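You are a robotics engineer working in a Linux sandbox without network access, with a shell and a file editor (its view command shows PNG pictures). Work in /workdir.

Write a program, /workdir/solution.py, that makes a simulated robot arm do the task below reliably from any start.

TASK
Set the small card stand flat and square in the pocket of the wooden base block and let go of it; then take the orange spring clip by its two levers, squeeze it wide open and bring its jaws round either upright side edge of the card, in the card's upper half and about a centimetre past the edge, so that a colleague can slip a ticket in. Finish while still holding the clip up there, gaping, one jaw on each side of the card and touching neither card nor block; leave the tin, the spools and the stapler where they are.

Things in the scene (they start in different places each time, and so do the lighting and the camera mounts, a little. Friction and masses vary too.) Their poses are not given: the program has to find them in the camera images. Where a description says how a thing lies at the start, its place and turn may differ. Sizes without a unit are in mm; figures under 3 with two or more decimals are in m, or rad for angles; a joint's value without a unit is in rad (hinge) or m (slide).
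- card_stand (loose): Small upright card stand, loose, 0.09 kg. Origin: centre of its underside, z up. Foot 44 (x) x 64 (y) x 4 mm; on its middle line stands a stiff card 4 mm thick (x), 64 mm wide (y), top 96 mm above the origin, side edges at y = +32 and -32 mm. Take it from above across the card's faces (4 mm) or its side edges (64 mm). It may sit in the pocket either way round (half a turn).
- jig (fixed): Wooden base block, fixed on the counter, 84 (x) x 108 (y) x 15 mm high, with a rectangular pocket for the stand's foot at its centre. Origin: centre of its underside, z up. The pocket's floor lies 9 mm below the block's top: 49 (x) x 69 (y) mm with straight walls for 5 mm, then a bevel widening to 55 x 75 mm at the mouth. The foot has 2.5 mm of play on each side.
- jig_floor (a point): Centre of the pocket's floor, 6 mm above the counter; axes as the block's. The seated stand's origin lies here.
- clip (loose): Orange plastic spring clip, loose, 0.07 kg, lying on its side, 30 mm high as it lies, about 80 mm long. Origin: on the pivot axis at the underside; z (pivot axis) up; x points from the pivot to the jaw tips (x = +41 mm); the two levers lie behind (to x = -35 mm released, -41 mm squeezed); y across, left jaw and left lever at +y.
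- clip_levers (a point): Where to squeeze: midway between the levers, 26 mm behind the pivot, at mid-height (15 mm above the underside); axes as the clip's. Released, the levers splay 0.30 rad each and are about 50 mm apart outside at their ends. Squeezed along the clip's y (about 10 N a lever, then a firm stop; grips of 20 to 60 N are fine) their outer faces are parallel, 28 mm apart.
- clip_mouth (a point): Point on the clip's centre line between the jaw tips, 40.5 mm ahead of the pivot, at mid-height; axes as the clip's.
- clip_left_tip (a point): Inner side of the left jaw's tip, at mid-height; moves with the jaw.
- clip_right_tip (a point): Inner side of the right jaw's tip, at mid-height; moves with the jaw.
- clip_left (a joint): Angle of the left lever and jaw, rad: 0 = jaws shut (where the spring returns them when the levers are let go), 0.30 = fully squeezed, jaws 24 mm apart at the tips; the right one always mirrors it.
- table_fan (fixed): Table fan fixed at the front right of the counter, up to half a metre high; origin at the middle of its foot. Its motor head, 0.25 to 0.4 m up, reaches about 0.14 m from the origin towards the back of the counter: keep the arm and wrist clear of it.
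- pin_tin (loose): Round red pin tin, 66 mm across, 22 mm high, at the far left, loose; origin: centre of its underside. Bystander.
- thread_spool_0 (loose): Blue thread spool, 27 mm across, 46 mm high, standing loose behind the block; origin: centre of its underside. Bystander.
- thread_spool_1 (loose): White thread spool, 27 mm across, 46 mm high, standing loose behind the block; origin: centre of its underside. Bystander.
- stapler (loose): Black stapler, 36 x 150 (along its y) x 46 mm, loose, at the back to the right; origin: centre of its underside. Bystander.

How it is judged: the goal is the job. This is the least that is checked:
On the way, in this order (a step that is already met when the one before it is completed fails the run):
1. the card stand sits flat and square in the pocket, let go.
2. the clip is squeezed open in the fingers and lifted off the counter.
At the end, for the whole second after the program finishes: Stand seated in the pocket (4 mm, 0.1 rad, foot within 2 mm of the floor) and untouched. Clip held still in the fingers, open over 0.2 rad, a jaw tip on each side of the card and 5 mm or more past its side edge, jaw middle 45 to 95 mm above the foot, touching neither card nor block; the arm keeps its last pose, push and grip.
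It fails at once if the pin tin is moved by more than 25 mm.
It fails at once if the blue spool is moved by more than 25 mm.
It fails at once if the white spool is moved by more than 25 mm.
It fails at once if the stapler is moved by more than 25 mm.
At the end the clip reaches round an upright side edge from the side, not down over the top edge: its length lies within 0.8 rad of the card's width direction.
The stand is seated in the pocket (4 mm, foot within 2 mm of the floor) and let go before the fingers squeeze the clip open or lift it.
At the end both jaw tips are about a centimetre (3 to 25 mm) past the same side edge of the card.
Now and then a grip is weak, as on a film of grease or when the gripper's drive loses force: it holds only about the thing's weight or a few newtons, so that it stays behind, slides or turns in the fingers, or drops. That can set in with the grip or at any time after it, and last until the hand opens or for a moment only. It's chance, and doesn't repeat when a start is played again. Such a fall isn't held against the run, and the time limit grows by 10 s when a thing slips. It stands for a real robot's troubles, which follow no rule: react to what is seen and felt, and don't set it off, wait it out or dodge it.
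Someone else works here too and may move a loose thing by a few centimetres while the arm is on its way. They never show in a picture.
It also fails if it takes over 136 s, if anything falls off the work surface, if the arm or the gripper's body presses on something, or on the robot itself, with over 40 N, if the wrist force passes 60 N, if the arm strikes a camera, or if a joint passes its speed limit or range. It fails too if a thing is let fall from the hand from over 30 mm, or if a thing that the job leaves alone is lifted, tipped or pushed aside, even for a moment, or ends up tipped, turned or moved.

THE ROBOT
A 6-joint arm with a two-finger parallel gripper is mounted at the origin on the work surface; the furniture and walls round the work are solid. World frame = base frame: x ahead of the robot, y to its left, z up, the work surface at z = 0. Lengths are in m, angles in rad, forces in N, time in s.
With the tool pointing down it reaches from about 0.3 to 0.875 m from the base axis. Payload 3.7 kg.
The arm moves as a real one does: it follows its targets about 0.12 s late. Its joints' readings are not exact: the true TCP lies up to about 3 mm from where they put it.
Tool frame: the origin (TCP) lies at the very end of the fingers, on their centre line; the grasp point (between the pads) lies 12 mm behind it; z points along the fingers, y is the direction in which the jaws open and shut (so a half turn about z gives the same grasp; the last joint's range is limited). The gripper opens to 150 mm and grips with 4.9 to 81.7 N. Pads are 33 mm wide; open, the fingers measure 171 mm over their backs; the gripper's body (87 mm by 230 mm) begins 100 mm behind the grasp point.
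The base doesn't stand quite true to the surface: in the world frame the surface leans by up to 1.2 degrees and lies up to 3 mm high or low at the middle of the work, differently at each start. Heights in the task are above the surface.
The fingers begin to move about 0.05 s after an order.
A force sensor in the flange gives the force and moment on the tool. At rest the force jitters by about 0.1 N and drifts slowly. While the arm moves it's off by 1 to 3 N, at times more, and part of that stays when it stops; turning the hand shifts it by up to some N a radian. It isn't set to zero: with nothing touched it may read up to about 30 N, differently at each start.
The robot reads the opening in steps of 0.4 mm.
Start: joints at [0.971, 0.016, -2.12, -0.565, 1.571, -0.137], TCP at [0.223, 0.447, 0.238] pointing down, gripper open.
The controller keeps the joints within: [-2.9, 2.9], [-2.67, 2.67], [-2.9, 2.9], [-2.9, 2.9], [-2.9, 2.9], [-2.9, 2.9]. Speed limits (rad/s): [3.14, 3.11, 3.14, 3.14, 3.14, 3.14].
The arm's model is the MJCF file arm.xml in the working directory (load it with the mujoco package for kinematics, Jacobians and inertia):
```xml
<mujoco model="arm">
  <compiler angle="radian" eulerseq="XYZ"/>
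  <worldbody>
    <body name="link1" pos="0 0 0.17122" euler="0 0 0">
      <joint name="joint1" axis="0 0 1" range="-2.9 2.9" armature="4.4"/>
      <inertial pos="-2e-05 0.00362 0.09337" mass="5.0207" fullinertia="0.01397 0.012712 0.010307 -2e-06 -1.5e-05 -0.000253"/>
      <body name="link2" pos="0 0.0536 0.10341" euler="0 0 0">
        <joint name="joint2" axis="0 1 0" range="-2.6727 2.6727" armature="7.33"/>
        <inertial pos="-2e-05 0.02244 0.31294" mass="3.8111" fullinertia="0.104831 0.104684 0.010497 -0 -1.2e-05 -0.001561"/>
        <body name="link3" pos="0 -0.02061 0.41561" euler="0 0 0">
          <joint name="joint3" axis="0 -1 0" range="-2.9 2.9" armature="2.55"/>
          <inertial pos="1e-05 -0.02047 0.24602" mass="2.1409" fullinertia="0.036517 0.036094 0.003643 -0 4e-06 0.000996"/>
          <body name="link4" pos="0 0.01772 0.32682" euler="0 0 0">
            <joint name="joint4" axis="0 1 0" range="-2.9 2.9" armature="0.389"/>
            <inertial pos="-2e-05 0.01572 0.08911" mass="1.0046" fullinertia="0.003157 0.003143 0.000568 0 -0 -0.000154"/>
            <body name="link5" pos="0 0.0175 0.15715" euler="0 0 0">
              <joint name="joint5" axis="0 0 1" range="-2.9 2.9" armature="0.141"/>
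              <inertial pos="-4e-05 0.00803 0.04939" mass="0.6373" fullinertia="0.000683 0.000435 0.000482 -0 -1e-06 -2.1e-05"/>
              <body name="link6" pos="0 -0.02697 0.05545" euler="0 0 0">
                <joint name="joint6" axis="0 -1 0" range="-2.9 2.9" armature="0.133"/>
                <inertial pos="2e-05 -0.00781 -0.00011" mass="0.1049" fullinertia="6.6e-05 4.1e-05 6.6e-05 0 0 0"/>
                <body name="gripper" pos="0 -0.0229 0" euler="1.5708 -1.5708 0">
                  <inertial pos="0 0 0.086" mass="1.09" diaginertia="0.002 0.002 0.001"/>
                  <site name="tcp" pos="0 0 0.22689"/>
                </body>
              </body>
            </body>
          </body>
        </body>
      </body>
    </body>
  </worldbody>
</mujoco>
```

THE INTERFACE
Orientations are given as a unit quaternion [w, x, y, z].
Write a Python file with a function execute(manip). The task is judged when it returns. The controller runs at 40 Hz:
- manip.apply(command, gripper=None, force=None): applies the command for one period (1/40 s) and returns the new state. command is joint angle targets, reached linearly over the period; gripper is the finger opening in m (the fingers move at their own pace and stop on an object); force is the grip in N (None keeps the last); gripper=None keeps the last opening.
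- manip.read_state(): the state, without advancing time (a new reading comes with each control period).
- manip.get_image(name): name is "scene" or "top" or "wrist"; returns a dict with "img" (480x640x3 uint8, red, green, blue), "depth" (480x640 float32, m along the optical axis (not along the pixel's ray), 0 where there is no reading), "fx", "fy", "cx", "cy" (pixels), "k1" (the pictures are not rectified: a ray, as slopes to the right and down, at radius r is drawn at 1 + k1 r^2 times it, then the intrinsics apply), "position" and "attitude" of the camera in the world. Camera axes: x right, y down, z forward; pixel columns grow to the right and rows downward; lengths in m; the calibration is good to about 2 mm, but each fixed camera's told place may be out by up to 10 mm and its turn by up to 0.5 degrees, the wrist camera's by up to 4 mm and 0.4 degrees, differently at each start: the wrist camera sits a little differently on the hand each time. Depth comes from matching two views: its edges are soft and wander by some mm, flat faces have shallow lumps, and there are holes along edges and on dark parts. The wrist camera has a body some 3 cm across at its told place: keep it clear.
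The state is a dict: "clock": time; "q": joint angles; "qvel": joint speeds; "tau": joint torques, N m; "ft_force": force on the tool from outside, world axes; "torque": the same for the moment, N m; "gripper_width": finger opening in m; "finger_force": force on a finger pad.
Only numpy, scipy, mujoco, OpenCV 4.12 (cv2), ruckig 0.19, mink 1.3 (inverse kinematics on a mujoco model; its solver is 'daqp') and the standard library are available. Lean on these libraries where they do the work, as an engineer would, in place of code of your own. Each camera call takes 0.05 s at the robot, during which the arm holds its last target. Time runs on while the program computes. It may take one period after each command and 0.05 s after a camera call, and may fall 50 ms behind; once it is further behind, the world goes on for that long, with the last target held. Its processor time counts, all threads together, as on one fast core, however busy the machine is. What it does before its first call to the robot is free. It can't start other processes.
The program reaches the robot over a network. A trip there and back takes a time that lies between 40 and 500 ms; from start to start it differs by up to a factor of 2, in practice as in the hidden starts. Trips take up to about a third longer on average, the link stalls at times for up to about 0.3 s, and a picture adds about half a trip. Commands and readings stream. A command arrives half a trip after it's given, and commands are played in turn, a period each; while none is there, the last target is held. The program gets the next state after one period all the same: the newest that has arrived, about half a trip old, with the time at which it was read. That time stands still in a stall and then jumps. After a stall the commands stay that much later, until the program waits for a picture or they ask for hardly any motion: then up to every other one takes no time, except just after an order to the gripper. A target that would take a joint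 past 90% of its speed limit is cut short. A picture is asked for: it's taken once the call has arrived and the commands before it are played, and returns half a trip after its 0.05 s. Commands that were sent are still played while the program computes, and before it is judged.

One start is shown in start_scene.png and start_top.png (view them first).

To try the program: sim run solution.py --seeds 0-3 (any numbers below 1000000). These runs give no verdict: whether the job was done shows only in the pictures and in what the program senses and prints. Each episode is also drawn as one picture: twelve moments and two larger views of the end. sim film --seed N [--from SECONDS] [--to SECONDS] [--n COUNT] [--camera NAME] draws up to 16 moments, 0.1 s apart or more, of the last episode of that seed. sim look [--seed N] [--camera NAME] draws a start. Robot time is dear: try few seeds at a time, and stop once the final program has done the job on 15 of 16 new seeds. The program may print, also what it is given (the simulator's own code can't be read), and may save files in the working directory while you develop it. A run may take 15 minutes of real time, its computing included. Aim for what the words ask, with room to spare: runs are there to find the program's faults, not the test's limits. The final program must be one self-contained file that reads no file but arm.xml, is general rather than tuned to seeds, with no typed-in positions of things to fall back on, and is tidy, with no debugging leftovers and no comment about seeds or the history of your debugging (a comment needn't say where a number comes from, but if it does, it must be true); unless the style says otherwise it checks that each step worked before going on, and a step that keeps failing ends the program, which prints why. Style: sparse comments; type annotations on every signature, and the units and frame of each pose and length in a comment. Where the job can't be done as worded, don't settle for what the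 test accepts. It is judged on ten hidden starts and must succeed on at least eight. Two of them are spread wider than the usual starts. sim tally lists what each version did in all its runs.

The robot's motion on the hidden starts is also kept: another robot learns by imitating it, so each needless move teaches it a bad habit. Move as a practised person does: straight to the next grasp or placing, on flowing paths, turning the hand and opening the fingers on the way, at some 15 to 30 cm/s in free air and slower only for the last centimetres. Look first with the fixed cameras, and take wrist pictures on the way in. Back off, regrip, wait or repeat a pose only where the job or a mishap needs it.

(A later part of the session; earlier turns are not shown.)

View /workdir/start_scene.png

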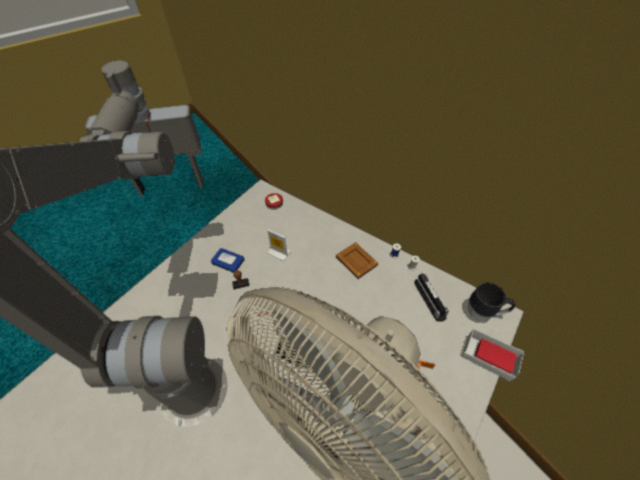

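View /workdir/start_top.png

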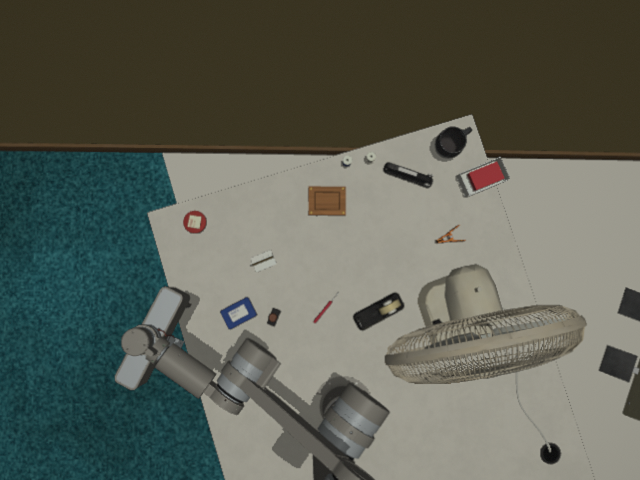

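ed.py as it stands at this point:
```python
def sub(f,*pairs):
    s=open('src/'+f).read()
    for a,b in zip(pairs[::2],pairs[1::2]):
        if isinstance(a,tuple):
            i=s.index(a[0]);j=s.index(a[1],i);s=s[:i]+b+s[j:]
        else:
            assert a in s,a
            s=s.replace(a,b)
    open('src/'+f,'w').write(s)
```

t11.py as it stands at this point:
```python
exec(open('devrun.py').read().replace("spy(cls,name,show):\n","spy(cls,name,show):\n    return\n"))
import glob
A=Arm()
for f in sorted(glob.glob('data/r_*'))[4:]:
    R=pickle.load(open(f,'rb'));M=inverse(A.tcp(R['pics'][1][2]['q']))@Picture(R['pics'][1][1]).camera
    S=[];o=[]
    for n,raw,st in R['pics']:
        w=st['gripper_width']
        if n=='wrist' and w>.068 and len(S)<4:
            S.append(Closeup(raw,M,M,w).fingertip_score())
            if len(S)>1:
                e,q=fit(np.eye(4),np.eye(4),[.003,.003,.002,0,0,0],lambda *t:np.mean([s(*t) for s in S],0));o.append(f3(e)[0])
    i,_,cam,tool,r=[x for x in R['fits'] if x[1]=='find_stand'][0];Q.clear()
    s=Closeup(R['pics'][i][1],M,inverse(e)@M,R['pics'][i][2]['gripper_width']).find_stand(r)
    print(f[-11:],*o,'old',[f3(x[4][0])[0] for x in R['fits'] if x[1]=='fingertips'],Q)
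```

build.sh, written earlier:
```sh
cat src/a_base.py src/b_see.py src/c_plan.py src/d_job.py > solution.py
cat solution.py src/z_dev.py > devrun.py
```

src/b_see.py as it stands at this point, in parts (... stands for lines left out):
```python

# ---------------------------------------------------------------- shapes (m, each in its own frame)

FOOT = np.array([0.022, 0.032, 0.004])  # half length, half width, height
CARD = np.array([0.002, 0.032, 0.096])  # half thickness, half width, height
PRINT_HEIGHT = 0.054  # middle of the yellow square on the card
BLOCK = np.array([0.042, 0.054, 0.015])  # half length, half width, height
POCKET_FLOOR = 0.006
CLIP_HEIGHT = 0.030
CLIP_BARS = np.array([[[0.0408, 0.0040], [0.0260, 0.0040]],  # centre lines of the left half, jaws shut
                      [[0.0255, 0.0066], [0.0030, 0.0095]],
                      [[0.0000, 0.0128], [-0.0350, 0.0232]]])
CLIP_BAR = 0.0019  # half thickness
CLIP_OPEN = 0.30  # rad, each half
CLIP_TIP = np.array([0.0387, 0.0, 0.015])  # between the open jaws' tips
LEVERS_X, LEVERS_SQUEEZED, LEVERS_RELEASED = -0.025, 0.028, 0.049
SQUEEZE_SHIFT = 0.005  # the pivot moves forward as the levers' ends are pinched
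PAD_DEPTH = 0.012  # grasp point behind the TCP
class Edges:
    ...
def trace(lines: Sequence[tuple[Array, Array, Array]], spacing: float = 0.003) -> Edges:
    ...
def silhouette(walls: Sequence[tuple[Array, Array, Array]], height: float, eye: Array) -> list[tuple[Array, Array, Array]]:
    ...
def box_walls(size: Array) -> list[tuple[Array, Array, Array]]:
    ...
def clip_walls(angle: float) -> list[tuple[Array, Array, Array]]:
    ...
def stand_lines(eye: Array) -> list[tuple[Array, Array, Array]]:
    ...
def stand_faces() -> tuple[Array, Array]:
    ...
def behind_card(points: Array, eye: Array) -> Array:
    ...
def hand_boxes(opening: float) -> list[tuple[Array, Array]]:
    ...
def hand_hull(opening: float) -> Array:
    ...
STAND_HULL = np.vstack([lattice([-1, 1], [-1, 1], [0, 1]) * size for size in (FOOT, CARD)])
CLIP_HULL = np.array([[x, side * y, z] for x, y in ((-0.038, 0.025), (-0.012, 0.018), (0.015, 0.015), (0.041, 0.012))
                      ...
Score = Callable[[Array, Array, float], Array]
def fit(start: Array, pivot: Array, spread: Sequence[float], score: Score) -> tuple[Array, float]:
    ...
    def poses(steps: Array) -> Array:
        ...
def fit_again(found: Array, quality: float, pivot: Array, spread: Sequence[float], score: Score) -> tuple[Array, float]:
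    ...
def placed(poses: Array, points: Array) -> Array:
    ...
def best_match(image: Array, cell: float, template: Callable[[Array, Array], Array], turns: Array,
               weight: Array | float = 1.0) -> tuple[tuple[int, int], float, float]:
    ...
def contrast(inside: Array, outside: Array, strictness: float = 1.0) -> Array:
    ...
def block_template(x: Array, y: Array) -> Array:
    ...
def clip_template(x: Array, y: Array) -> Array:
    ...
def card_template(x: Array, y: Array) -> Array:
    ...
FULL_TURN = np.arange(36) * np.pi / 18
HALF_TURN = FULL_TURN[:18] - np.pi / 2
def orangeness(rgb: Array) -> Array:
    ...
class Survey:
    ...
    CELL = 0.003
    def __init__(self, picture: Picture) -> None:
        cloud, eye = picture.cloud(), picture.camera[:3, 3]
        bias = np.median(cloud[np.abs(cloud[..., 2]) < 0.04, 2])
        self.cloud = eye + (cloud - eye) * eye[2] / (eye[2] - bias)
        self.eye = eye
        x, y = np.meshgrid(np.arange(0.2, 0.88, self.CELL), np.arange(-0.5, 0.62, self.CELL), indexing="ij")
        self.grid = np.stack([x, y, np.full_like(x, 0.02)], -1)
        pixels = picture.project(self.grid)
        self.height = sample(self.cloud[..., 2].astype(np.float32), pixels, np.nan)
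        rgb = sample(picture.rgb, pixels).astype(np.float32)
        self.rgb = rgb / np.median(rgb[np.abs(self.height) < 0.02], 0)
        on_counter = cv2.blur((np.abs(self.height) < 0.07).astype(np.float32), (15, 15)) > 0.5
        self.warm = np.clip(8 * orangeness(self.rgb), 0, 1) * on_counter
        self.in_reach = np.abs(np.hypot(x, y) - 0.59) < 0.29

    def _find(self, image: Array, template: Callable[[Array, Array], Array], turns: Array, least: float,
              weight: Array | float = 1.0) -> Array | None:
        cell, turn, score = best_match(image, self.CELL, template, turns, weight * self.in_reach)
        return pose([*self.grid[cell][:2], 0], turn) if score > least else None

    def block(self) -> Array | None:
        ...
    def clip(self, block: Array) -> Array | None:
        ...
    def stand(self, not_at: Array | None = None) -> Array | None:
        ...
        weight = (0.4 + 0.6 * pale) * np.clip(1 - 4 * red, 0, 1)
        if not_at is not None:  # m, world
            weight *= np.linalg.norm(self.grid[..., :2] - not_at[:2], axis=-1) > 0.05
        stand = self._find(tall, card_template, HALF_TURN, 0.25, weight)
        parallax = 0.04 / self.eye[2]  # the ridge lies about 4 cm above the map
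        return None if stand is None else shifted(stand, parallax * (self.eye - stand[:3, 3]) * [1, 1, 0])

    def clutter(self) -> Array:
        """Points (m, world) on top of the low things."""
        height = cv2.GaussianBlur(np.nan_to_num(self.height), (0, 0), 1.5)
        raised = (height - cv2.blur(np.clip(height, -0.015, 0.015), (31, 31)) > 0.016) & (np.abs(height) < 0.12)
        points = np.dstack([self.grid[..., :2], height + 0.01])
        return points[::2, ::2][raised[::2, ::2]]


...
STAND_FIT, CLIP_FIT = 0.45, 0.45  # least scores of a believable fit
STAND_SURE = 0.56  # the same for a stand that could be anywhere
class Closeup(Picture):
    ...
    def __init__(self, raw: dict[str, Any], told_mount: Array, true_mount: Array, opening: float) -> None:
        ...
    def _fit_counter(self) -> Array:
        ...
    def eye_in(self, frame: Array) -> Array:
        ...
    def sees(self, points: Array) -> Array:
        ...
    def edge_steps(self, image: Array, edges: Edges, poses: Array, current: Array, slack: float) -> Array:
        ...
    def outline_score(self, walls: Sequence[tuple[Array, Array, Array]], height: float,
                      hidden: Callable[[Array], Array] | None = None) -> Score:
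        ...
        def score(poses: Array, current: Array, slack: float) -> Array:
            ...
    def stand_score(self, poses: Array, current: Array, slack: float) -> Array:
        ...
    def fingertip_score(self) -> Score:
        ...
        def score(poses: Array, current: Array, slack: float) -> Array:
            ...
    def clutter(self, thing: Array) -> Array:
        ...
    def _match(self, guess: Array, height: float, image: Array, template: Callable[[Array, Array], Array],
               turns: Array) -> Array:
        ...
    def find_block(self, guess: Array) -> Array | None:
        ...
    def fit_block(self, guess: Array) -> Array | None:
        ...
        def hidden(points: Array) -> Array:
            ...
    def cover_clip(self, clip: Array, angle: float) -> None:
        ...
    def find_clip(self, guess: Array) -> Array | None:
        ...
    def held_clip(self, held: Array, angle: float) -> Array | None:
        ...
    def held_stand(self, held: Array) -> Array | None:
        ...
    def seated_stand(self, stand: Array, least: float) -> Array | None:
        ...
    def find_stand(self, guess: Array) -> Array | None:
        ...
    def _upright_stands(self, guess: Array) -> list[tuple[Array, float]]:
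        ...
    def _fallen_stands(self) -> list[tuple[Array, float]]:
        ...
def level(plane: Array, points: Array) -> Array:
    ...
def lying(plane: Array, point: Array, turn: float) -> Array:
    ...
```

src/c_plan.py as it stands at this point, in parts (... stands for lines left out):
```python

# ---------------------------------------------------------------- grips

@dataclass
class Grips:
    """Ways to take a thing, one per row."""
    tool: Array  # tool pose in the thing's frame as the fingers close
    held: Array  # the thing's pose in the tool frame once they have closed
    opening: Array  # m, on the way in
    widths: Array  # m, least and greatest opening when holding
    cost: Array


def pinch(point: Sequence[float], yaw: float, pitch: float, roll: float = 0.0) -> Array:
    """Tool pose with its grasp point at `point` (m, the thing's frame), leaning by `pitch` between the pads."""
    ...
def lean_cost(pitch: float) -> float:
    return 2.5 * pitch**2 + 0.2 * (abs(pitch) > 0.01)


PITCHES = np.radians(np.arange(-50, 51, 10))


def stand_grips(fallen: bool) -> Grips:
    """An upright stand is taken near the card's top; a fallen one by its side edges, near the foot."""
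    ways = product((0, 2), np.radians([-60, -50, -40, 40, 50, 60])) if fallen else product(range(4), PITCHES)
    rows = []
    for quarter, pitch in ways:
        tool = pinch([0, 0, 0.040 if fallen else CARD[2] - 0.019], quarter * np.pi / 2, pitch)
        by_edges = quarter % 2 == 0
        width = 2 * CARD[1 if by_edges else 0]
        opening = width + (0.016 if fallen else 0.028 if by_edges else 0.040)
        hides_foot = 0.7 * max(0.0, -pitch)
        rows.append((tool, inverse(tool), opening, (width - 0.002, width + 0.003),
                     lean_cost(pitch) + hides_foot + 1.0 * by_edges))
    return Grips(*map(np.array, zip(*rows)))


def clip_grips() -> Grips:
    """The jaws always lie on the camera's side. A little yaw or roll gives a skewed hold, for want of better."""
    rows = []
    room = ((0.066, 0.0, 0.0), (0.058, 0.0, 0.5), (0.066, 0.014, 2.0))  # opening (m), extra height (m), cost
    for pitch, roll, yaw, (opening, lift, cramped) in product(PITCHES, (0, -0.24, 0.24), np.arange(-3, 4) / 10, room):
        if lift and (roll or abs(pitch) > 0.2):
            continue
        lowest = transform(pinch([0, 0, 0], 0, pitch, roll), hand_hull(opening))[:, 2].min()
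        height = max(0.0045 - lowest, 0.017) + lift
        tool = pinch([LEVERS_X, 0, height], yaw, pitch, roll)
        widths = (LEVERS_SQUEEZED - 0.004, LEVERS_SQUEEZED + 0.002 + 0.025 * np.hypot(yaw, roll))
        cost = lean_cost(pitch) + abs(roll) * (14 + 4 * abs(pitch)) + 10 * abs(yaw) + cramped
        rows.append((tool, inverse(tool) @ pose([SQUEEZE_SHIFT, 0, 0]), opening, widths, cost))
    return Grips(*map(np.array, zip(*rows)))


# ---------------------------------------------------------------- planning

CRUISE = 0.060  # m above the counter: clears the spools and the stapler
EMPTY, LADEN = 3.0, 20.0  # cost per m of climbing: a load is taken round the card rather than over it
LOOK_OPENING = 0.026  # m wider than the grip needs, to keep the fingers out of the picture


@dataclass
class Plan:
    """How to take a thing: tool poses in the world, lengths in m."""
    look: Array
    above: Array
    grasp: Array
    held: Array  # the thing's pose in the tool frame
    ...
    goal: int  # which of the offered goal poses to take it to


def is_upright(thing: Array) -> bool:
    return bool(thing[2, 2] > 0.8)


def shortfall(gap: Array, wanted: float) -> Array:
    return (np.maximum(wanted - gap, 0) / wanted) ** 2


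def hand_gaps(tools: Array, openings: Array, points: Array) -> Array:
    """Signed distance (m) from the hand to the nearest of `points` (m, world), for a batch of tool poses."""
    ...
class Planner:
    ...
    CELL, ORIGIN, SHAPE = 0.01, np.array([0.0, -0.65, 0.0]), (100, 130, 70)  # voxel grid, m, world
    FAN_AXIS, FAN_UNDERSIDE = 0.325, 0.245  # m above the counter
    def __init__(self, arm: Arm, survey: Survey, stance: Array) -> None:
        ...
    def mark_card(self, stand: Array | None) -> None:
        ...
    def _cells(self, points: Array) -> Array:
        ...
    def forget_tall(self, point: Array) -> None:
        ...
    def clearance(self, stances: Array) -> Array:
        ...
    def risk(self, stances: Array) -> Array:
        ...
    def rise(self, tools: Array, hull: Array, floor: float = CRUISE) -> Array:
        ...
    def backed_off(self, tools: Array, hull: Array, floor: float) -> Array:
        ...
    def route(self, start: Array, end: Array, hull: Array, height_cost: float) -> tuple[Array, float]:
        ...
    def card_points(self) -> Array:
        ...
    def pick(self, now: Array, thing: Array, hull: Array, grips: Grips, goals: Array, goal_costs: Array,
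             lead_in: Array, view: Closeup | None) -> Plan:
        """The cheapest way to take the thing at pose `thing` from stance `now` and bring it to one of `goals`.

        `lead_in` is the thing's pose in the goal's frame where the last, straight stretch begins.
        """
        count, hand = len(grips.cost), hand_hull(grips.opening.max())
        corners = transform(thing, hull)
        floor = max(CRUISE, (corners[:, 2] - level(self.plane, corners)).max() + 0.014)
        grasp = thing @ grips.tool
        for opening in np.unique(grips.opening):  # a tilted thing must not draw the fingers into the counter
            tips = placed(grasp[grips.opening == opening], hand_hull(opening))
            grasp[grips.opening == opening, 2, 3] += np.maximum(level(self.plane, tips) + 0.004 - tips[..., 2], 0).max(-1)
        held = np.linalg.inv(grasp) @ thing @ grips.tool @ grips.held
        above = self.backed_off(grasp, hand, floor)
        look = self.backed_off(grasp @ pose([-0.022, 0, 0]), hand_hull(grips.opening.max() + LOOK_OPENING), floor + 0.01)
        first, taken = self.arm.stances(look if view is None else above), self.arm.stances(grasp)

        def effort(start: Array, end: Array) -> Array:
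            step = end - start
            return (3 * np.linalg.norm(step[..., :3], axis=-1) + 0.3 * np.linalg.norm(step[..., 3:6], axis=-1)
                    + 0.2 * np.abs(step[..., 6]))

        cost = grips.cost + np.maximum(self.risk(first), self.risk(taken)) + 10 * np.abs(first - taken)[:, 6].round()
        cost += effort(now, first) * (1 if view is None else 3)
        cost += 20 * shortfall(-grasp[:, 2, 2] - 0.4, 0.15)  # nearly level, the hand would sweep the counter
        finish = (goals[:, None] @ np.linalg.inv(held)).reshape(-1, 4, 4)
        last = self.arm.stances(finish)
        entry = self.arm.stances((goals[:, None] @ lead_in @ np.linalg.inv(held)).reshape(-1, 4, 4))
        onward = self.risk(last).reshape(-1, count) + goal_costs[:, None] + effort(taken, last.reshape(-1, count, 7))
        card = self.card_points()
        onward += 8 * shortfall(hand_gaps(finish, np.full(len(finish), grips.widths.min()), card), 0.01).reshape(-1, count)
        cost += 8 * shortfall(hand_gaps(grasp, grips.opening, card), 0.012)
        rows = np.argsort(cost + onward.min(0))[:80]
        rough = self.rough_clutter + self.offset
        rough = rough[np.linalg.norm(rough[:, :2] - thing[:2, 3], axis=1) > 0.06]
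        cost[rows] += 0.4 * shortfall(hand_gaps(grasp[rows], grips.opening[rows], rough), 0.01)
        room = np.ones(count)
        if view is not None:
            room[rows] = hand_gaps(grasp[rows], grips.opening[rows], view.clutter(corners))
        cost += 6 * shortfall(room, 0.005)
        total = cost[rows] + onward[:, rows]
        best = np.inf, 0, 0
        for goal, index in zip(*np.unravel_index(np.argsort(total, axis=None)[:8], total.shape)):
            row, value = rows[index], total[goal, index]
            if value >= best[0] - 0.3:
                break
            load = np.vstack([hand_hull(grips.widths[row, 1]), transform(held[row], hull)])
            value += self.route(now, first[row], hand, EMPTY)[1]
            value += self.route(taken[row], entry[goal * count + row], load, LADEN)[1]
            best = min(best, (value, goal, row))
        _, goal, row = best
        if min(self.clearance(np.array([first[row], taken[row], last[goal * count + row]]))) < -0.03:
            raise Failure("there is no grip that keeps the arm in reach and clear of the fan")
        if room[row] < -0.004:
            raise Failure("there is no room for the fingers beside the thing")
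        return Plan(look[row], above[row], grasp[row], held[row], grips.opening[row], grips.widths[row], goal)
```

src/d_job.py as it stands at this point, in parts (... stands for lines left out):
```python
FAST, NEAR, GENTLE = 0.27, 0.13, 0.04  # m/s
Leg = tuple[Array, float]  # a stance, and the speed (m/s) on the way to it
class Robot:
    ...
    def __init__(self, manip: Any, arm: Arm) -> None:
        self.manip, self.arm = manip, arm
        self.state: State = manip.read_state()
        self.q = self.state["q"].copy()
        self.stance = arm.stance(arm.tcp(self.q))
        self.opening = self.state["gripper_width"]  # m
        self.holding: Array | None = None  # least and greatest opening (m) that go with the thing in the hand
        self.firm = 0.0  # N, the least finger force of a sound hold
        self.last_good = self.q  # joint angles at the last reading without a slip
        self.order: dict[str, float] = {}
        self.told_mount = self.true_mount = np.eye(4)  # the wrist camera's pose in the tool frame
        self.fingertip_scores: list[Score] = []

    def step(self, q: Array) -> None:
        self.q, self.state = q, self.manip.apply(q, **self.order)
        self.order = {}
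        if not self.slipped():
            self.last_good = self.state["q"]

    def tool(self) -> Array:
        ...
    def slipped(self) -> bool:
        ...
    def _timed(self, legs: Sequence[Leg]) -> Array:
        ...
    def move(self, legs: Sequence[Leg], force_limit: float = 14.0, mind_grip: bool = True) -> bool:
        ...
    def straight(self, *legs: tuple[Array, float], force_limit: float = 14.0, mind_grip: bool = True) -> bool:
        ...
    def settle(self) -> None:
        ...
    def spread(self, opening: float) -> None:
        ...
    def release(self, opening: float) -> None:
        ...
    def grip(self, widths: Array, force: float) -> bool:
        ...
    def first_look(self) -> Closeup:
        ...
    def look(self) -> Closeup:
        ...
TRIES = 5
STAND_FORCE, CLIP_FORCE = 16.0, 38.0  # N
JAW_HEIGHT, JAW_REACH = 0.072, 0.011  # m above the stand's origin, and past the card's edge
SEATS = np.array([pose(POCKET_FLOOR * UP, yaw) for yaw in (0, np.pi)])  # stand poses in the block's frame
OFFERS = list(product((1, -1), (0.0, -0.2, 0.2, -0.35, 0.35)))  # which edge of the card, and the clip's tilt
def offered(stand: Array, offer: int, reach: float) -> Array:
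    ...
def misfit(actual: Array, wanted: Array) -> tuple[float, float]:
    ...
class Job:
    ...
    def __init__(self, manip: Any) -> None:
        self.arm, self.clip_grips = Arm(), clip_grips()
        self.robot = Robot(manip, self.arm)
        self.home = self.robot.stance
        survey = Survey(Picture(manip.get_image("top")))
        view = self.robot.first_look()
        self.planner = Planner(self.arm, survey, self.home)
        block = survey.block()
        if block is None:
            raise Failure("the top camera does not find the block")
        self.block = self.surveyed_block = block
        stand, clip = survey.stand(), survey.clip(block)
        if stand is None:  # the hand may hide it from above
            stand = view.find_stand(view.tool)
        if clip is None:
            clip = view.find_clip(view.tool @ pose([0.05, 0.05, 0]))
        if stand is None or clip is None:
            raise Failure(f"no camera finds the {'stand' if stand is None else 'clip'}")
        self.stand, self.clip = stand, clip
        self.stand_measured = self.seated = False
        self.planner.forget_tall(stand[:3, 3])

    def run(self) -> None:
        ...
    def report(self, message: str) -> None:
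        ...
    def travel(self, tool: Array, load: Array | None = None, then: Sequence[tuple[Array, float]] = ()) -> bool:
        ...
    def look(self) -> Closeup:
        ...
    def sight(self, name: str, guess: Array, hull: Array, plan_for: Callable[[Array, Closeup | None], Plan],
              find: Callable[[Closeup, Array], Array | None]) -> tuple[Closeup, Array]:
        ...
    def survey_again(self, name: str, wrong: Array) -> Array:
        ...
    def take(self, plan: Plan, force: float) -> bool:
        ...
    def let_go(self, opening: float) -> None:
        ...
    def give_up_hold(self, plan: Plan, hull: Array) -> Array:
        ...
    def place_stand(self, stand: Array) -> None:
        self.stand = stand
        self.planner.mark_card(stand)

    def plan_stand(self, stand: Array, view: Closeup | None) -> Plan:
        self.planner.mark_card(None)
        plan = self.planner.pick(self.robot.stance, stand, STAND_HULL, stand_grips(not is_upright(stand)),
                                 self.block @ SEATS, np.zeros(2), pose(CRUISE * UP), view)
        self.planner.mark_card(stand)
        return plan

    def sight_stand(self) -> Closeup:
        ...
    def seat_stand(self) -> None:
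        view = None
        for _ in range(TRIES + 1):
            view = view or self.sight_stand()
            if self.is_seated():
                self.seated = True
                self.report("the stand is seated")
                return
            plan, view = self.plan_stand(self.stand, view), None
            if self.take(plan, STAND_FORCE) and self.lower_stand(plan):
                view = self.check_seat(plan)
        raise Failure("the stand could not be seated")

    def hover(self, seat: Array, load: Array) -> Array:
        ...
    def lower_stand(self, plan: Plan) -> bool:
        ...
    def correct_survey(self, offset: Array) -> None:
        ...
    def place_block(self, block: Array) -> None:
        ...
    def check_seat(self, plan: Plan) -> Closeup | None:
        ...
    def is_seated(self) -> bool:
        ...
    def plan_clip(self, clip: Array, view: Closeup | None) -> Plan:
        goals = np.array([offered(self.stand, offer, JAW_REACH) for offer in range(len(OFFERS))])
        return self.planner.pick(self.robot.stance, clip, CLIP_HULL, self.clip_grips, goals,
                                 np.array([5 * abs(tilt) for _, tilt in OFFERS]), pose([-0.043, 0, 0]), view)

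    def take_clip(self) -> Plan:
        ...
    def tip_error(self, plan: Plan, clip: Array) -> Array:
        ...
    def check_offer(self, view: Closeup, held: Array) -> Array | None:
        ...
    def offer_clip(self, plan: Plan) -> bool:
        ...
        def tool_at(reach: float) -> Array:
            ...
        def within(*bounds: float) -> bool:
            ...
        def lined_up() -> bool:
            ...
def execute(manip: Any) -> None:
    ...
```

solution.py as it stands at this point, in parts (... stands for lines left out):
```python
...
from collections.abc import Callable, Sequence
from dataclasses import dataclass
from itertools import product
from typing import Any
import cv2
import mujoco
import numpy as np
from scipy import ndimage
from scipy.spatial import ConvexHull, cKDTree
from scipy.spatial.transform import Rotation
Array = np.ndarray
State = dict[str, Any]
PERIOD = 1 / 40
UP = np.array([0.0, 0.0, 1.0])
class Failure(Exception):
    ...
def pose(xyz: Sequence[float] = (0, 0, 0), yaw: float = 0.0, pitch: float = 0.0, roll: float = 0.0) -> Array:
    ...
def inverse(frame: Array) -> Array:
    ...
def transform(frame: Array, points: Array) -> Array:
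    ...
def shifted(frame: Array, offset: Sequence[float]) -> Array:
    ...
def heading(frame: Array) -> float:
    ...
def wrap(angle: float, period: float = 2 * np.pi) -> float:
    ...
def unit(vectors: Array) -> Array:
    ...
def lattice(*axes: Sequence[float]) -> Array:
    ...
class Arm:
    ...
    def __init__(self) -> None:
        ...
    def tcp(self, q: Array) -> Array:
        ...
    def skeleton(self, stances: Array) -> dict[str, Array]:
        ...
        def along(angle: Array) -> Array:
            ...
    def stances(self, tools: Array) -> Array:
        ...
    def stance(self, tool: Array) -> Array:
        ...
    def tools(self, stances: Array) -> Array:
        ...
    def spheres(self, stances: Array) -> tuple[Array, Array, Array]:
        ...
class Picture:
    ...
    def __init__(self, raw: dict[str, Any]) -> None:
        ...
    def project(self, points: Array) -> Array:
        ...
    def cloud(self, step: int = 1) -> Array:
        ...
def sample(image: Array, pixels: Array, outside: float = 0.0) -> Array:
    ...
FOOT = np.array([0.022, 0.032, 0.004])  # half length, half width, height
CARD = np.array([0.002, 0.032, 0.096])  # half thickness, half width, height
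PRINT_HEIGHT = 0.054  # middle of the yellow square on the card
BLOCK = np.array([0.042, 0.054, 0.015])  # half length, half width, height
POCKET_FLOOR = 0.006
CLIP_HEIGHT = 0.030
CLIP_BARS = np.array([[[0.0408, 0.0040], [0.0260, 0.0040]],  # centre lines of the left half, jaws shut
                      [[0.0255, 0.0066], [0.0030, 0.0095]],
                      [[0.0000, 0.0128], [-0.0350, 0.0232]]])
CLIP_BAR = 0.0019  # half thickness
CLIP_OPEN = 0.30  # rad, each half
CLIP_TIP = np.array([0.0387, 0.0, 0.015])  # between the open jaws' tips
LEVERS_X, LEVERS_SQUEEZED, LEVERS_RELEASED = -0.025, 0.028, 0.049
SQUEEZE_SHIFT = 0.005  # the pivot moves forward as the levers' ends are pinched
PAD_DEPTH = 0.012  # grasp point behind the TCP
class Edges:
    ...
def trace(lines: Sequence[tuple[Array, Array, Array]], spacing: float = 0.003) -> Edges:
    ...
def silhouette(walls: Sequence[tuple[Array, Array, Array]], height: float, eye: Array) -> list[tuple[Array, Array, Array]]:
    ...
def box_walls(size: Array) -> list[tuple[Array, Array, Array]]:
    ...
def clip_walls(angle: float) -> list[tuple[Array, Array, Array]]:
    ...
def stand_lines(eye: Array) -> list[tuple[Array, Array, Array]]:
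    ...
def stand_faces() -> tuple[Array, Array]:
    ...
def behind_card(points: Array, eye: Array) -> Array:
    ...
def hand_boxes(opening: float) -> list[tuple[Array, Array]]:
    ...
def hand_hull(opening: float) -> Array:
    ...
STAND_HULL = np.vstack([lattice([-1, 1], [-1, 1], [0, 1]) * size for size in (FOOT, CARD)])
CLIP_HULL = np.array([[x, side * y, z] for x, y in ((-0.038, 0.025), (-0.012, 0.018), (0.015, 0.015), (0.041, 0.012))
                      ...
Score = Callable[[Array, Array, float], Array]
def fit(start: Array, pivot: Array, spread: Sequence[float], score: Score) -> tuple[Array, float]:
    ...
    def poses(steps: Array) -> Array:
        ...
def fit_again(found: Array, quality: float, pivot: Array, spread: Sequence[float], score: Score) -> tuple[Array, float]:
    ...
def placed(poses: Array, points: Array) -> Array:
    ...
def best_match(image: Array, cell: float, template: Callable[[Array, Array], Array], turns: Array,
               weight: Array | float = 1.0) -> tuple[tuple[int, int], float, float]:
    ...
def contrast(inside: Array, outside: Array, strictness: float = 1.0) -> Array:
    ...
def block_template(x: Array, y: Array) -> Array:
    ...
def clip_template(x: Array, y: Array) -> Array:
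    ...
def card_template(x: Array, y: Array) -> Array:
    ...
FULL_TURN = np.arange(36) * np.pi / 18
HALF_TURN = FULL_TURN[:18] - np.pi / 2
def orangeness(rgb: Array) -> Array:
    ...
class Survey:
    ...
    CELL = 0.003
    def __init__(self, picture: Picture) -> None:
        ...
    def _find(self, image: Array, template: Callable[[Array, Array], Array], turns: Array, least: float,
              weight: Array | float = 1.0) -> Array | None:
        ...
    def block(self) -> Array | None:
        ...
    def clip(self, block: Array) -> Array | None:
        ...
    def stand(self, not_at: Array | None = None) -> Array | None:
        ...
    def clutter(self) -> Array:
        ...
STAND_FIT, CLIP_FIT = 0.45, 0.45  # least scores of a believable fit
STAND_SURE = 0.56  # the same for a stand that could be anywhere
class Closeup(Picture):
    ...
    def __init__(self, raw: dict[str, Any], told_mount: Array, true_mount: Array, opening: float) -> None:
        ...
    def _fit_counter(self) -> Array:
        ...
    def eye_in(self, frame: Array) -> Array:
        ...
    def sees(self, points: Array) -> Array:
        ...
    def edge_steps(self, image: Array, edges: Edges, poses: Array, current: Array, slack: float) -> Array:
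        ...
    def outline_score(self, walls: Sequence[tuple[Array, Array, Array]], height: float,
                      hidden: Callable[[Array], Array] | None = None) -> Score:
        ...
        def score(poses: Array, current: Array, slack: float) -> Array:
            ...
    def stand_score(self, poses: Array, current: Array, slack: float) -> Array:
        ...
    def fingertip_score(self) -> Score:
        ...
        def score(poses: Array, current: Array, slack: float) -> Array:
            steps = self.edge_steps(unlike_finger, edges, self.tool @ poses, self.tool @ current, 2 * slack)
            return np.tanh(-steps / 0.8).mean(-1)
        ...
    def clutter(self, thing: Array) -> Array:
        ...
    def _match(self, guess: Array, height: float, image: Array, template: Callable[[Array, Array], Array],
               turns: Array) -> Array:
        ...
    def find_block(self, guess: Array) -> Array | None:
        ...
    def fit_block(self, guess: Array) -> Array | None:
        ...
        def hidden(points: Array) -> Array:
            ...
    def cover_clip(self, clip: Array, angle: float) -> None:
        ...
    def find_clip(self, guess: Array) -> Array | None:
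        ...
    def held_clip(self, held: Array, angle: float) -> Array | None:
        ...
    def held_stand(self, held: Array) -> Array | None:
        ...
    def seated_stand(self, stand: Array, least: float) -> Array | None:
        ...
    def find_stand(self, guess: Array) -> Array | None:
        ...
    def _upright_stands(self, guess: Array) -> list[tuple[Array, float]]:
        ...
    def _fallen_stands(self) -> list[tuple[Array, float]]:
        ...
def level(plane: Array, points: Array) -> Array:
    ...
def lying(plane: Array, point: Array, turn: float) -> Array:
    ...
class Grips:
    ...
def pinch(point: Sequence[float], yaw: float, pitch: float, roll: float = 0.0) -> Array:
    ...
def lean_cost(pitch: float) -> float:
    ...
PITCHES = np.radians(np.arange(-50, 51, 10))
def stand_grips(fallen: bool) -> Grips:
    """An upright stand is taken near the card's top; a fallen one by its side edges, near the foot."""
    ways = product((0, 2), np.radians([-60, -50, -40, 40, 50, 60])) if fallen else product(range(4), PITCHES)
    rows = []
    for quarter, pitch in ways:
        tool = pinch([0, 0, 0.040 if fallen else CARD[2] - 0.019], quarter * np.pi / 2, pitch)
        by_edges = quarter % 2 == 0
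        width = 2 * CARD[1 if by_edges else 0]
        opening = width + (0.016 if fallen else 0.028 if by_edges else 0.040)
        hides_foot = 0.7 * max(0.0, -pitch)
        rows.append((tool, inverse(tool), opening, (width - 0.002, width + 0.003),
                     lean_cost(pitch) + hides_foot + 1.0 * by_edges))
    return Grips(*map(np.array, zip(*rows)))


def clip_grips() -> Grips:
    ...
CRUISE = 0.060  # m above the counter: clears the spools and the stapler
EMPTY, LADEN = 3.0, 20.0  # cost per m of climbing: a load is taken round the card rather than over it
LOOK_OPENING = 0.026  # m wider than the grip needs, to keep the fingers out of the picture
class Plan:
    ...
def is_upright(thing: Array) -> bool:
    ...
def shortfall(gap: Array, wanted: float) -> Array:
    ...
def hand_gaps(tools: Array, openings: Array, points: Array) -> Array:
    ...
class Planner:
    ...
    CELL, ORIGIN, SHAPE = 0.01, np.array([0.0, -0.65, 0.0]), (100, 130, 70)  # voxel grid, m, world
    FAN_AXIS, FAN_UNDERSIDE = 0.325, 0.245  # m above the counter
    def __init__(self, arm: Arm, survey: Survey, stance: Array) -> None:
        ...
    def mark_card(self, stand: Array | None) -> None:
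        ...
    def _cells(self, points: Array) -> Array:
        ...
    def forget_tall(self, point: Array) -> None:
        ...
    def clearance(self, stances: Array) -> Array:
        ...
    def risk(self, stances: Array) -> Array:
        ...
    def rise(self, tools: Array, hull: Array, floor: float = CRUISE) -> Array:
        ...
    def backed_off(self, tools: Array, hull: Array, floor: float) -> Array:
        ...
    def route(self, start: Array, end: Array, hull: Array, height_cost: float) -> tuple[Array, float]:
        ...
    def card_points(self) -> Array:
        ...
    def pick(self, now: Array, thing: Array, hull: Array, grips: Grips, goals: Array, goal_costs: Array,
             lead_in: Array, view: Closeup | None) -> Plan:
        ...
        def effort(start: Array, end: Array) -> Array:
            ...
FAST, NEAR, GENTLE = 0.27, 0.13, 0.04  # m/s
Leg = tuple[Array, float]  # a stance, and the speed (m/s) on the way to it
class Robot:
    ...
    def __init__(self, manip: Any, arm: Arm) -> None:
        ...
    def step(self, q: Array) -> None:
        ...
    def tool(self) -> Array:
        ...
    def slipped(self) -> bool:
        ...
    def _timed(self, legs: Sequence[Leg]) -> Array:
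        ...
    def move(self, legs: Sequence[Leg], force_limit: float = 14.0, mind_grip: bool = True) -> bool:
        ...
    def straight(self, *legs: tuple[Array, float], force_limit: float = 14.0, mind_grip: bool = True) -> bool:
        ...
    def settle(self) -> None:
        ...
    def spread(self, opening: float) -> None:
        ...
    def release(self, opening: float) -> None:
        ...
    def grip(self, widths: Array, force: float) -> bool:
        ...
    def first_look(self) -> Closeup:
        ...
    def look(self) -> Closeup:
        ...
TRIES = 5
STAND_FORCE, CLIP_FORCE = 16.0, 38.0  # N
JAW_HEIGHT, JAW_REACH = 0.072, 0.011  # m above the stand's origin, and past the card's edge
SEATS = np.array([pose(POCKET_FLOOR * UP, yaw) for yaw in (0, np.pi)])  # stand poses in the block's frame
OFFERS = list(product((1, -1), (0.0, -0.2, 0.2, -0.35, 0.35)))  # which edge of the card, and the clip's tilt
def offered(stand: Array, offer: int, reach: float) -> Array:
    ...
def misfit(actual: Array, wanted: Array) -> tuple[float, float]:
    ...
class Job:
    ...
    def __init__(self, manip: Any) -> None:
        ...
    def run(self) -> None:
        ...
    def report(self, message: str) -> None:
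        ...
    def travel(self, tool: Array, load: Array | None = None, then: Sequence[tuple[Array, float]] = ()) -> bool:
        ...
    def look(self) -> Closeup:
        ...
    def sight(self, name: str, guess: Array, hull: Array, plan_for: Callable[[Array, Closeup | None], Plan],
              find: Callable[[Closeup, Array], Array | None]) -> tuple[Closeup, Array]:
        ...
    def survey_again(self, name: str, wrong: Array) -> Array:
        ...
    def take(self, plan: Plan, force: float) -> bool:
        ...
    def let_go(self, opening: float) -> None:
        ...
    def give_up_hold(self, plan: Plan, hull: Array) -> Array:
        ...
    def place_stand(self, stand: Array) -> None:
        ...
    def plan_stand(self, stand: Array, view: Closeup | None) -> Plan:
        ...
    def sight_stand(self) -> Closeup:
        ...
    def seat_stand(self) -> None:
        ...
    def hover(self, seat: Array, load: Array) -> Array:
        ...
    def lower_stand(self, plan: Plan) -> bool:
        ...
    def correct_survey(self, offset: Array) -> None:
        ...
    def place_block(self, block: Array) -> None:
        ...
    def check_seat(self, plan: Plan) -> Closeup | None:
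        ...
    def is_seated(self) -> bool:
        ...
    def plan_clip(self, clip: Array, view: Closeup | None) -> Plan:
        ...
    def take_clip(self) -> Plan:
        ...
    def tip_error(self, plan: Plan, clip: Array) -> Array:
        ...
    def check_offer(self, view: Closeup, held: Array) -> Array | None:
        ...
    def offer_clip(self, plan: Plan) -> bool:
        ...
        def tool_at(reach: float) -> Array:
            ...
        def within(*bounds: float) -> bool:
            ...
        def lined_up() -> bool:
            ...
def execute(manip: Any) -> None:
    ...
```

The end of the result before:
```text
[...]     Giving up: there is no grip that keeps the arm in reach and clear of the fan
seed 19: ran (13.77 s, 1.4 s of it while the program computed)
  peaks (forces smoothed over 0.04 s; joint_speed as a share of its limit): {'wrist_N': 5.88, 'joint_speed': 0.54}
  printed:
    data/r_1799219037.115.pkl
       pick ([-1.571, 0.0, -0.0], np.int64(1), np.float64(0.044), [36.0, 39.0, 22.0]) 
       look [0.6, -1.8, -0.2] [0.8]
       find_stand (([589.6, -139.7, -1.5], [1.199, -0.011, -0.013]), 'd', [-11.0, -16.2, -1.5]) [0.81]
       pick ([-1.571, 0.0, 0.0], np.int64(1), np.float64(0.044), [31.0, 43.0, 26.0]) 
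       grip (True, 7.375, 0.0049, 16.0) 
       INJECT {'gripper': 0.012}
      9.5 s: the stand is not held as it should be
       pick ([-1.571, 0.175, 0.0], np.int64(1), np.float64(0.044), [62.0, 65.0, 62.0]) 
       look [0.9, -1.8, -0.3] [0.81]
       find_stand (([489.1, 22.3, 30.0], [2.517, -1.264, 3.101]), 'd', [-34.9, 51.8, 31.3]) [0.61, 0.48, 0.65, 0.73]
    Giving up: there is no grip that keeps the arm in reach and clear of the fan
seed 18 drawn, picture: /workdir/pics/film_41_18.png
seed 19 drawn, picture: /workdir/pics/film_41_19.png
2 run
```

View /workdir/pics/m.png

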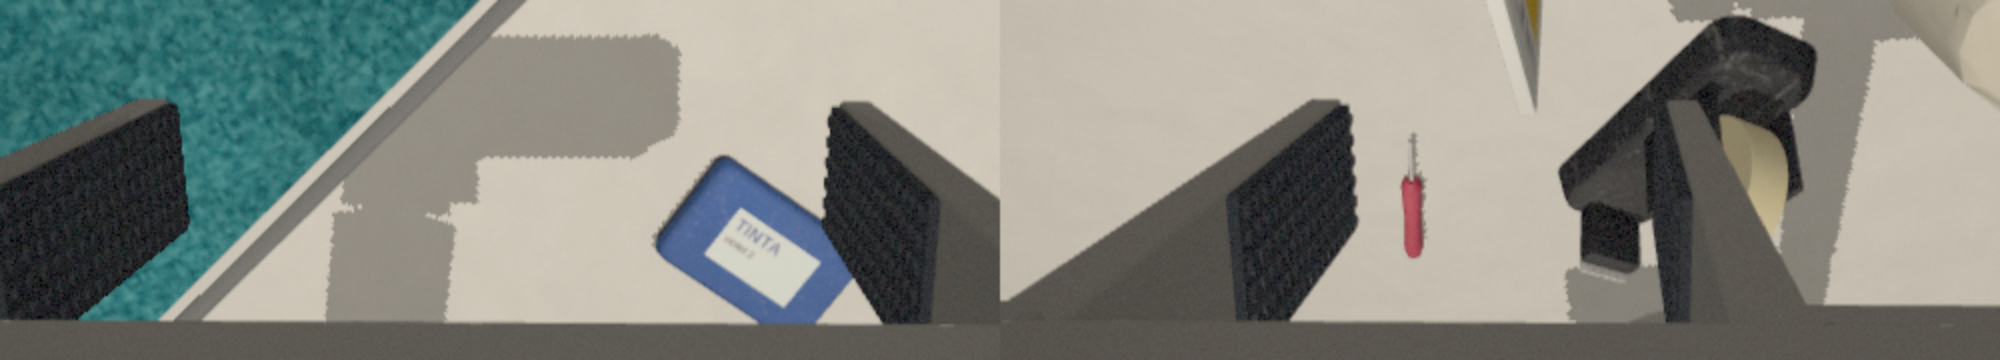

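```bash
cd /workdir; python - <<'E'
from ed import sub
sub('b_see.py',"np.tanh(-steps / 0.8).mean(-1)","np.tanh(np.maximum(-steps, 0) / 0.8).mean(-1)")
sub('c_plan.py',"np.radians([-60, -50, -40, 40, 50, 60])","np.radians([-70, -60, -50, -40, 40, 50, 60, 70])")
E
sh build.sh; python t11.py | grep 477.280; cat > t13.py <<'E'
exec(open('solution.py').read())
import glob,pickle
A=Arm();SG=stand_grips(True)
d=pickle.load(open(sorted(glob.glob('data/p_*'))[4],'rb'));s=Survey(Picture(d['top']));home=A.stance(A.tcp(d['s']['q']));P=Planner(A,s,home);P.rough_clutter=P.rough_clutter[:0];P.tall*=0
for b in(pose([.45,.1,0],.2),pose([.52,.02,0],-.3),pose([.58,.05,0],0)):
  G=b@SEATS
  print('place',[P.clearance(A.stances(np.array([g@SG.tool[i] for g in G]))).max().round(3).item() for i in range(4,8)])
  for xy in[(.5,.2),(.6,-.05),(.48,0)]:
    o=[]
    for yaw in np.arange(12)*np.pi/6:
        T=pose([*xy,.023],yaw,np.radians(102.3))
        try: p=P.pick(home,T,STAND_HULL,SG,G,np.zeros(2),np.eye(4),None);o.append(round(np.degrees(np.arccos(-p.grasp[2,2]))))
        except Failure: o.append('F')
    print(xy,*o)
E
python t13.py
```

```text
477.280.pkl [3.2, -0.8, -1.7] [3.1, -0.6, -1.2] [3.3, -0.5, -1.6] old [[-1.2, -1.7, 2.3], [4.5, 1.4, -4.0]] [0.76]
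place [0.137, 0.13, 0.092, 0.051]
(0.5, 0.2) F F 52 52 52 42 F F F 32 52 42
(0.6, -0.05) F 32 32 52 42 32 F F F 32 32 F
(0.48, 0) F 42 52 52 52 F F F F F 32 F
place [0.097, 0.071, 0.051, 0.031]
(0.5, 0.2) F F 52 52 52 42 F F F 32 52 42
(0.6, -0.05) F 32 32 52 42 32 F F F 32 32 F
(0.48, 0) F 42 52 52 52 F F F F F 32 F
place [0.038, -0.0, -0.023, -1.0]
(0.5, 0.2) F F 52 62 62 52 F F F 62 62 62
(0.6, -0.05) F F 62 62 52 F F F F 62 F F
(0.48, 0) F 62 62 62 62 F F F F F 62 62
```

```bash
cd /workdir; python - <<'E'
from ed import sub
sub('b_see.py',
'''    def clutter(self) -> Array:''','''    def bare_spots(self) -> Array:
        """Points (m, world) with at least 8 cm of empty counter all round."""
        height = cv2.GaussianBlur(np.nan_to_num(self.height), (0, 0), 1.5)
        bare = (np.abs(height) < 0.02) & (np.ptp(self.rgb, axis=-1) < 0.25) & (self.rgb[..., 1] > 0.35)
        spacious = (ndimage.distance_transform_edt(bare) * self.CELL > 0.08) & (np.abs(self.reach - 0.52) < 0.08)
        return self.grid[::8, ::8][spacious[::8, ::8]]

    def clutter(self) -> Array:''',
"self.in_reach = np.abs(np.hypot(x, y) - 0.59) < 0.29","self.reach = np.hypot(x, y)",
"weight * self.in_reach","weight * (np.abs(self.reach - 0.59) < 0.29)",
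"BLOCK = np.array","FALLEN_PITCH, FALLEN_HEIGHT = 1.785, 0.0225  # rad, m: the stand lying on its foot's edge and its card's top\nBLOCK = np.array")
sub('c_plan.py',
("def stand_grips","def clip_grips"),'''def stand_grips(heights: Sequence[float], quarters: Sequence[int], pitches: Sequence[float]) -> Grips:
    """Grips at `heights` (m, stand frame): by the side edges for even quarter turns, by the faces for odd ones."""
    rows = []
    for height, quarter, pitch in product(heights, quarters, pitches):
        tool = pinch([0, 0, height], quarter * np.pi / 2, pitch)
        by_edges = quarter % 2 == 0
        width = 2 * CARD[1 if by_edges else 0]
        hides_foot = 0.7 * max(0.0, -pitch)
        rows.append((tool, inverse(tool), width + (0.022 if by_edges else 0.040), (width - 0.002, width + 0.003),
                     lean_cost(pitch) + hides_foot + 1.0 * by_edges))
    return Grips(*map(np.array, zip(*rows)))


''',
"# ---------------------------------------------------------------- planning\n",'''UPRIGHT_GRIPS = stand_grips([CARD[2] - 0.019], range(4), PITCHES)
RIGHTING_GRIPS = stand_grips([0.040], (0, 2), np.radians([-70, -60, -50, -40, 40, 50, 60, 70]))
TURNING_GRIPS = stand_grips([0.040, 0.025, 0.060], (0, 2), (-FALLEN_PITCH, FALLEN_PITCH))
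CLIP_GRIPS = clip_grips()


# ---------------------------------------------------------------- planning
''',
"    held: Array  # the thing's pose in the tool frame\n","    finish: Array\n    held: Array  # the thing's pose in the tool frame\n",
"grasp[row], held[row], grips.opening[row], grips.widths[row], goal)","grasp[row], finish[goal * count + row], held[row], grips.opening[row],\n                    grips.widths[row], goal)",
"def shortfall(",'''def lies_awkwardly(stand: Array) -> bool:
    """A fallen stand can only be righted in one go if its top points to the left, where the wrist has room."""
    return not is_upright(stand) and bool(stand[1, 2] < 0.8)


def shortfall(''')
sub('d_job.py',
"self.arm, self.clip_grips = Arm(), clip_grips()","self.arm = Arm()","self.clip_grips","CLIP_GRIPS",
"        self.planner = Planner(self.arm, survey, self.home)\n","        self.survey, self.planner = survey, Planner(self.arm, survey, self.home)\n",
("        plan = self.planner.pick(self.robot.stance, stand","        self.planner.mark_card(stand)\n        return plan"),'''        grips, goals = UPRIGHT_GRIPS if is_upright(stand) else RIGHTING_GRIPS, self.block @ SEATS
        if lies_awkwardly(stand):
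            fallen = [pose(FALLEN_HEIGHT * UP, 0, FALLEN_PITCH) @ pose(yaw=yaw) for yaw in (0, np.pi)]
            spots = [spot for spot in self.survey.bare_spots() + self.planner.offset if spot[1] > 0]
            if not spots:
                raise Failure("there is no room to turn the fallen stand")
            grips = TURNING_GRIPS
            goals = np.array([lying(self.planner.plane, spot, np.pi / 2) @ face for spot in spots for face in fallen])
        plan = self.planner.pick(self.robot.stance, stand, STAND_HULL, grips, goals, np.zeros(len(goals)),
                                 pose(), view)
''',
'''            if self.take(plan, STAND_FORCE) and self.lower_stand(plan):
                view = self.check_seat(plan)
        raise Failure("the stand could not be seated")
''','''            if not self.take(plan, STAND_FORCE):
                continue
            if lies_awkwardly(self.stand):
                self.turn_stand(plan)
            elif self.lower_stand(plan):
                view = self.check_seat(plan)
        raise Failure("the stand could not be seated")

    def turn_stand(self, plan: Plan) -> None:
        """Lay the fallen stand on a bare spot with its top to the left."""
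        self.report("turning the fallen stand")
        self.travel(shifted(plan.finish, 0.02 * UP), transform(plan.held, STAND_HULL),
                    [(shifted(plan.finish, 0.005 * UP), GENTLE)])
        if self.robot.slipped():
            self.give_up_hold(plan, STAND_HULL)
        else:
            self.let_go(plan.opening)
        self.place_stand(self.arm.tcp(self.robot.last_good) @ plan.held)
''',
'''        if not self.slipped():
            self.last_good''','''        if self.holding is not None and not self.slipped():
            self.last_good''',
"joint angles at the last reading without a slip","joint angles at the last reading of a sound hold")
E
sh build.sh; mk(){ (cat devrun.py; echo "FAULT=$2"; cat src/z_fault.py) > $1; }; mk f3.py "(16.,75,dict(gripper=.012),10)"; sim run f3.py --seeds 18,19 | grep -v -e is_seated
```

```text
seed 18: ran (41.72 s, 2.38 s of it while the program computed)
  peaks (forces smoothed over 0.04 s; joint_speed as a share of its limit): {'wrist_N': 54.78, 'joint_speed': 0.54}; upsets: ['card_stand was moved 35 mm at 5.0 s']
  printed:
    data/r_1799219342.812.pkl
       pick ([-1.571, 0.0, -0.0], np.int64(0), np.float64(0.044), [38.0, 25.0, 72.0]) 
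       look [-1.1, 0.9, -2.6] [0.87]
       find_stand (([685.6, -181.6, 4.9], [0.819, -0.01, -0.013]), 'd', [26.7, 3.4, 4.9]) [0.62, 0.62, 0.55]
       pick ([-1.571, 0.0, -0.0], np.int64(0), np.float64(0.044), [51.0, 43.0, 72.0]) 
       grip (True, 8.4167, 0.0049, 16.0) 
       INJECT {'gripper': 0.012}
       STOP 10.2333 0.012002 0.0 [-0.5 -8.8  1.3] [ 0.572  0.013  0.1   -0.     0.    -1.     1.823]
     10.2 s: the stand is not held as it should be
       STOP 10.5833 0.000353 0.0 [-0.5 -9.3 -0.1] [ 0.572  0.013  0.116  0.    -0.    -1.     1.82 ]
       pick ([-1.571, 0.0, -0.0], np.int64(0), np.float64(0.044), [83.0, 68.0, 72.0]) 
       look [-1.1, 0.8, -2.3] [0.83]
       find_stand (([649.0, -40.2, 29.3], [-0.233, -1.369, 3.133]), 'd', [73.1, -48.5, 26.6]) [0.73, 0.53, 0.6, 0.55]
       pick ([0.0, -1.357, 3.142], np.int64(71), np.float64(0.086), [85.0, 68.0, 34.0]) 
       STOP 15.9083 0.086132 4.289506590594101 [ 6.6 -3.3 21.3] [ 0.685 -0.048  0.059  0.011 -0.004 -1.     0.101]
     15.9 s: the hand touched something
       pick ([0.0, -1.357, 3.142], np.int64(71), np.float64(0.086), [71.0, 54.0, 46.0]) 
       STOP 16.175 0.086132 16.167012545174657 [ -7.7 -15.   34. ] [ 0.685 -0.048  0.059  0.011 -0.004 -1.     0.101]
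       look [-1.4, 0.7, -1.3] [0.73]
       find_stand (None, 'd', None) 
     17.0 s: the stand is not in full view
       pick ([0.0, -1.357, 3.142], np.int64(71), np.float64(0.086), [71.0, 54.0, 45.0]) 
       find_stand (None, 'd', None) 
     18.8 s: the stand is not in full view
       pick ([0.0, 0.873, -0.0], np.int64(0), np.float64(0.086), [38.0, -14.0, 14.0]) 
       find_stand (None, 'd', None) [0.32, 0.4, 0.43]
     25.8 s: the stand is not in full view
       pick ([0.0, 0.873, -0.0], np.int64(0), np.float64(0.086), [38.0, -14.0, 14.0]) 
       find_stand (None, 'd', None) [0.35, 0.44, 0.46]
     27.8 s: the stand is not in full view
       pick ([-1.571, 0.0, -0.0], np.int64(0), np.float64(0.044), [86.0, 72.0, 72.0]) 
       find_stand (None, 'd', None) 
     35.0 s: the stand is not in full view
       pick ([-1.571, 0.0, -0.0], np.int64(0), np.float64(0.044), [86.0, 72.0, 72.0]) 
       find_stand (None, 'd', None) 
     36.6 s: the stand is not in full view
    Giving up: the wrist camera does not find the stand
seed 19: ran (42.98 s, 3.2 s of it while the program computed)
  peaks (forces smoothed over 0.04 s; joint_speed as a share of its limit): {'wrist_N': 6.71, 'joint_speed': 0.54}
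  printed:
    data/r_1799219342.650.pkl
       pick ([-1.571, 0.0, -0.0], np.int64(1), np.float64(0.044), [36.0, 39.0, 22.0]) 
       look [0.6, -1.8, -0.3] [0.8]
       find_stand (([589.9, -140.1, -1.6], [1.209, -0.011, -0.014]), 'd', [-10.8, -16.5, -1.6]) [0.81]
       pick ([-1.571, 0.0, -0.0], np.int64(1), np.float64(0.044), [31.0, 43.0, 26.0]) 
       grip (True, 7.4, 0.0049, 16.0) 
       INJECT {'gripper': 0.012}
      9.6 s: the stand is not held as it should be
       pick ([-1.571, 0.175, 0.0], np.int64(1), np.float64(0.044), [61.0, 64.0, 63.0]) 
       look [0.9, -1.8, -0.3] [0.81]
       find_stand (([488.5, 22.1, 30.1], [2.555, -1.262, 3.071]), 'd', [-34.1, 49.2, 31.5]) [0.5, 0.66, 0.74, 0.61]
       pick ([-3.142, 1.357, -3.142], np.int64(5), np.float64(0.086), [-1000.0, 21.0, 81.0]) 
       grip (True, 14.8833, 0.0639, 16.0) 
     14.9 s: turning the fallen stand
       pick ([-0.0, 0.873, -0.0], np.int64(0), np.float64(0.086), [188.0, 113.0, 87.0]) 
       look [0.9, -1.7, -0.4] [0.8]
       find_stand (([406.7, 132.1, 23.2], [1.66, -1.352, 3.055]), 'd', [1.2, 1.4, -19.4]) [0.54, 0.82, 0.53, 0.65]
       pick ([0.0, 0.873, -0.0], np.int64(0), np.float64(0.086), [165.0, 99.0, 85.0]) 
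       grip (True, 23.525, 0.0639, 16.0) 
       held_stand ([-0.6, 0.2, -0.1], [0.014, -0.012, 0.013]) [0.87]
       fit_block (([502.8, 13.1, 0.0], [-0.438, -0.013, 0.008]), 'd', [-13.5, 6.6, -0.2]) [0.6]
       fit_block (([504.7, 11.6, -0.8], [-0.451, -0.013, 0.009]), 'd', [-14.0, 6.5, -0.2]) [0.47]
       seated_stand (([502.3, 13.2, 5.0], [-0.442, -0.014, 0.013]), 'd', [-0.4, 0.1, -1.0]) [0.79]
     30.4 s: the stand is seated
       pick ([0.0, 0.0, -0.0], np.int64(0), np.float64(0.066), [181.0, 183.0, 90.0]) 
       find_clip (([482.2, 427.0, 2.5], [2.264, -0.003, -0.012]), 'd', [-1.6, 4.4, 2.5]) [0.76]
       pick ([0.0, 0.0, -0.0], np.int64(0), np.float64(0.066), [181.0, 184.0, 90.0]) 
       grip (True, 35.6417, 0.0268, 37.9) 
       held_clip ([-0.1, -0.0, -0.7], [-0.0, 0.039, 0.015]) [0.68]
       fit_block (([503.7, 14.8, -0.2], [-0.448, -0.01, 0.004]), 'd', [-1.0, 3.2, 0.5]) [0.85]
       seated_stand (([503.2, 15.7, 5.7], [-0.461, -0.005, 0.002]), 'd', [1.9, -0.7, 0.1]) [0.77]
       held_clip ([-0.3, 0.1, -0.3], [0.004, 0.013, 0.004]) [0.63]
       fit_block (([503.9, 14.7, -0.5], [-0.446, -0.01, 0.004]), 'd', [0.2, -0.0, -0.2]) [0.85]
       seated_stand (([503.9, 15.8, 5.4], [-0.461, -0.009, 0.008]), 'd', [0.5, 0.1, 0.0]) [0.77]
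     41.2 s: the open clip is round the card's edge
seed 18 drawn, picture: /workdir/pics/film_43_18.png
seed 19 drawn, picture: /workdir/pics/film_43_19.png
2 run
```

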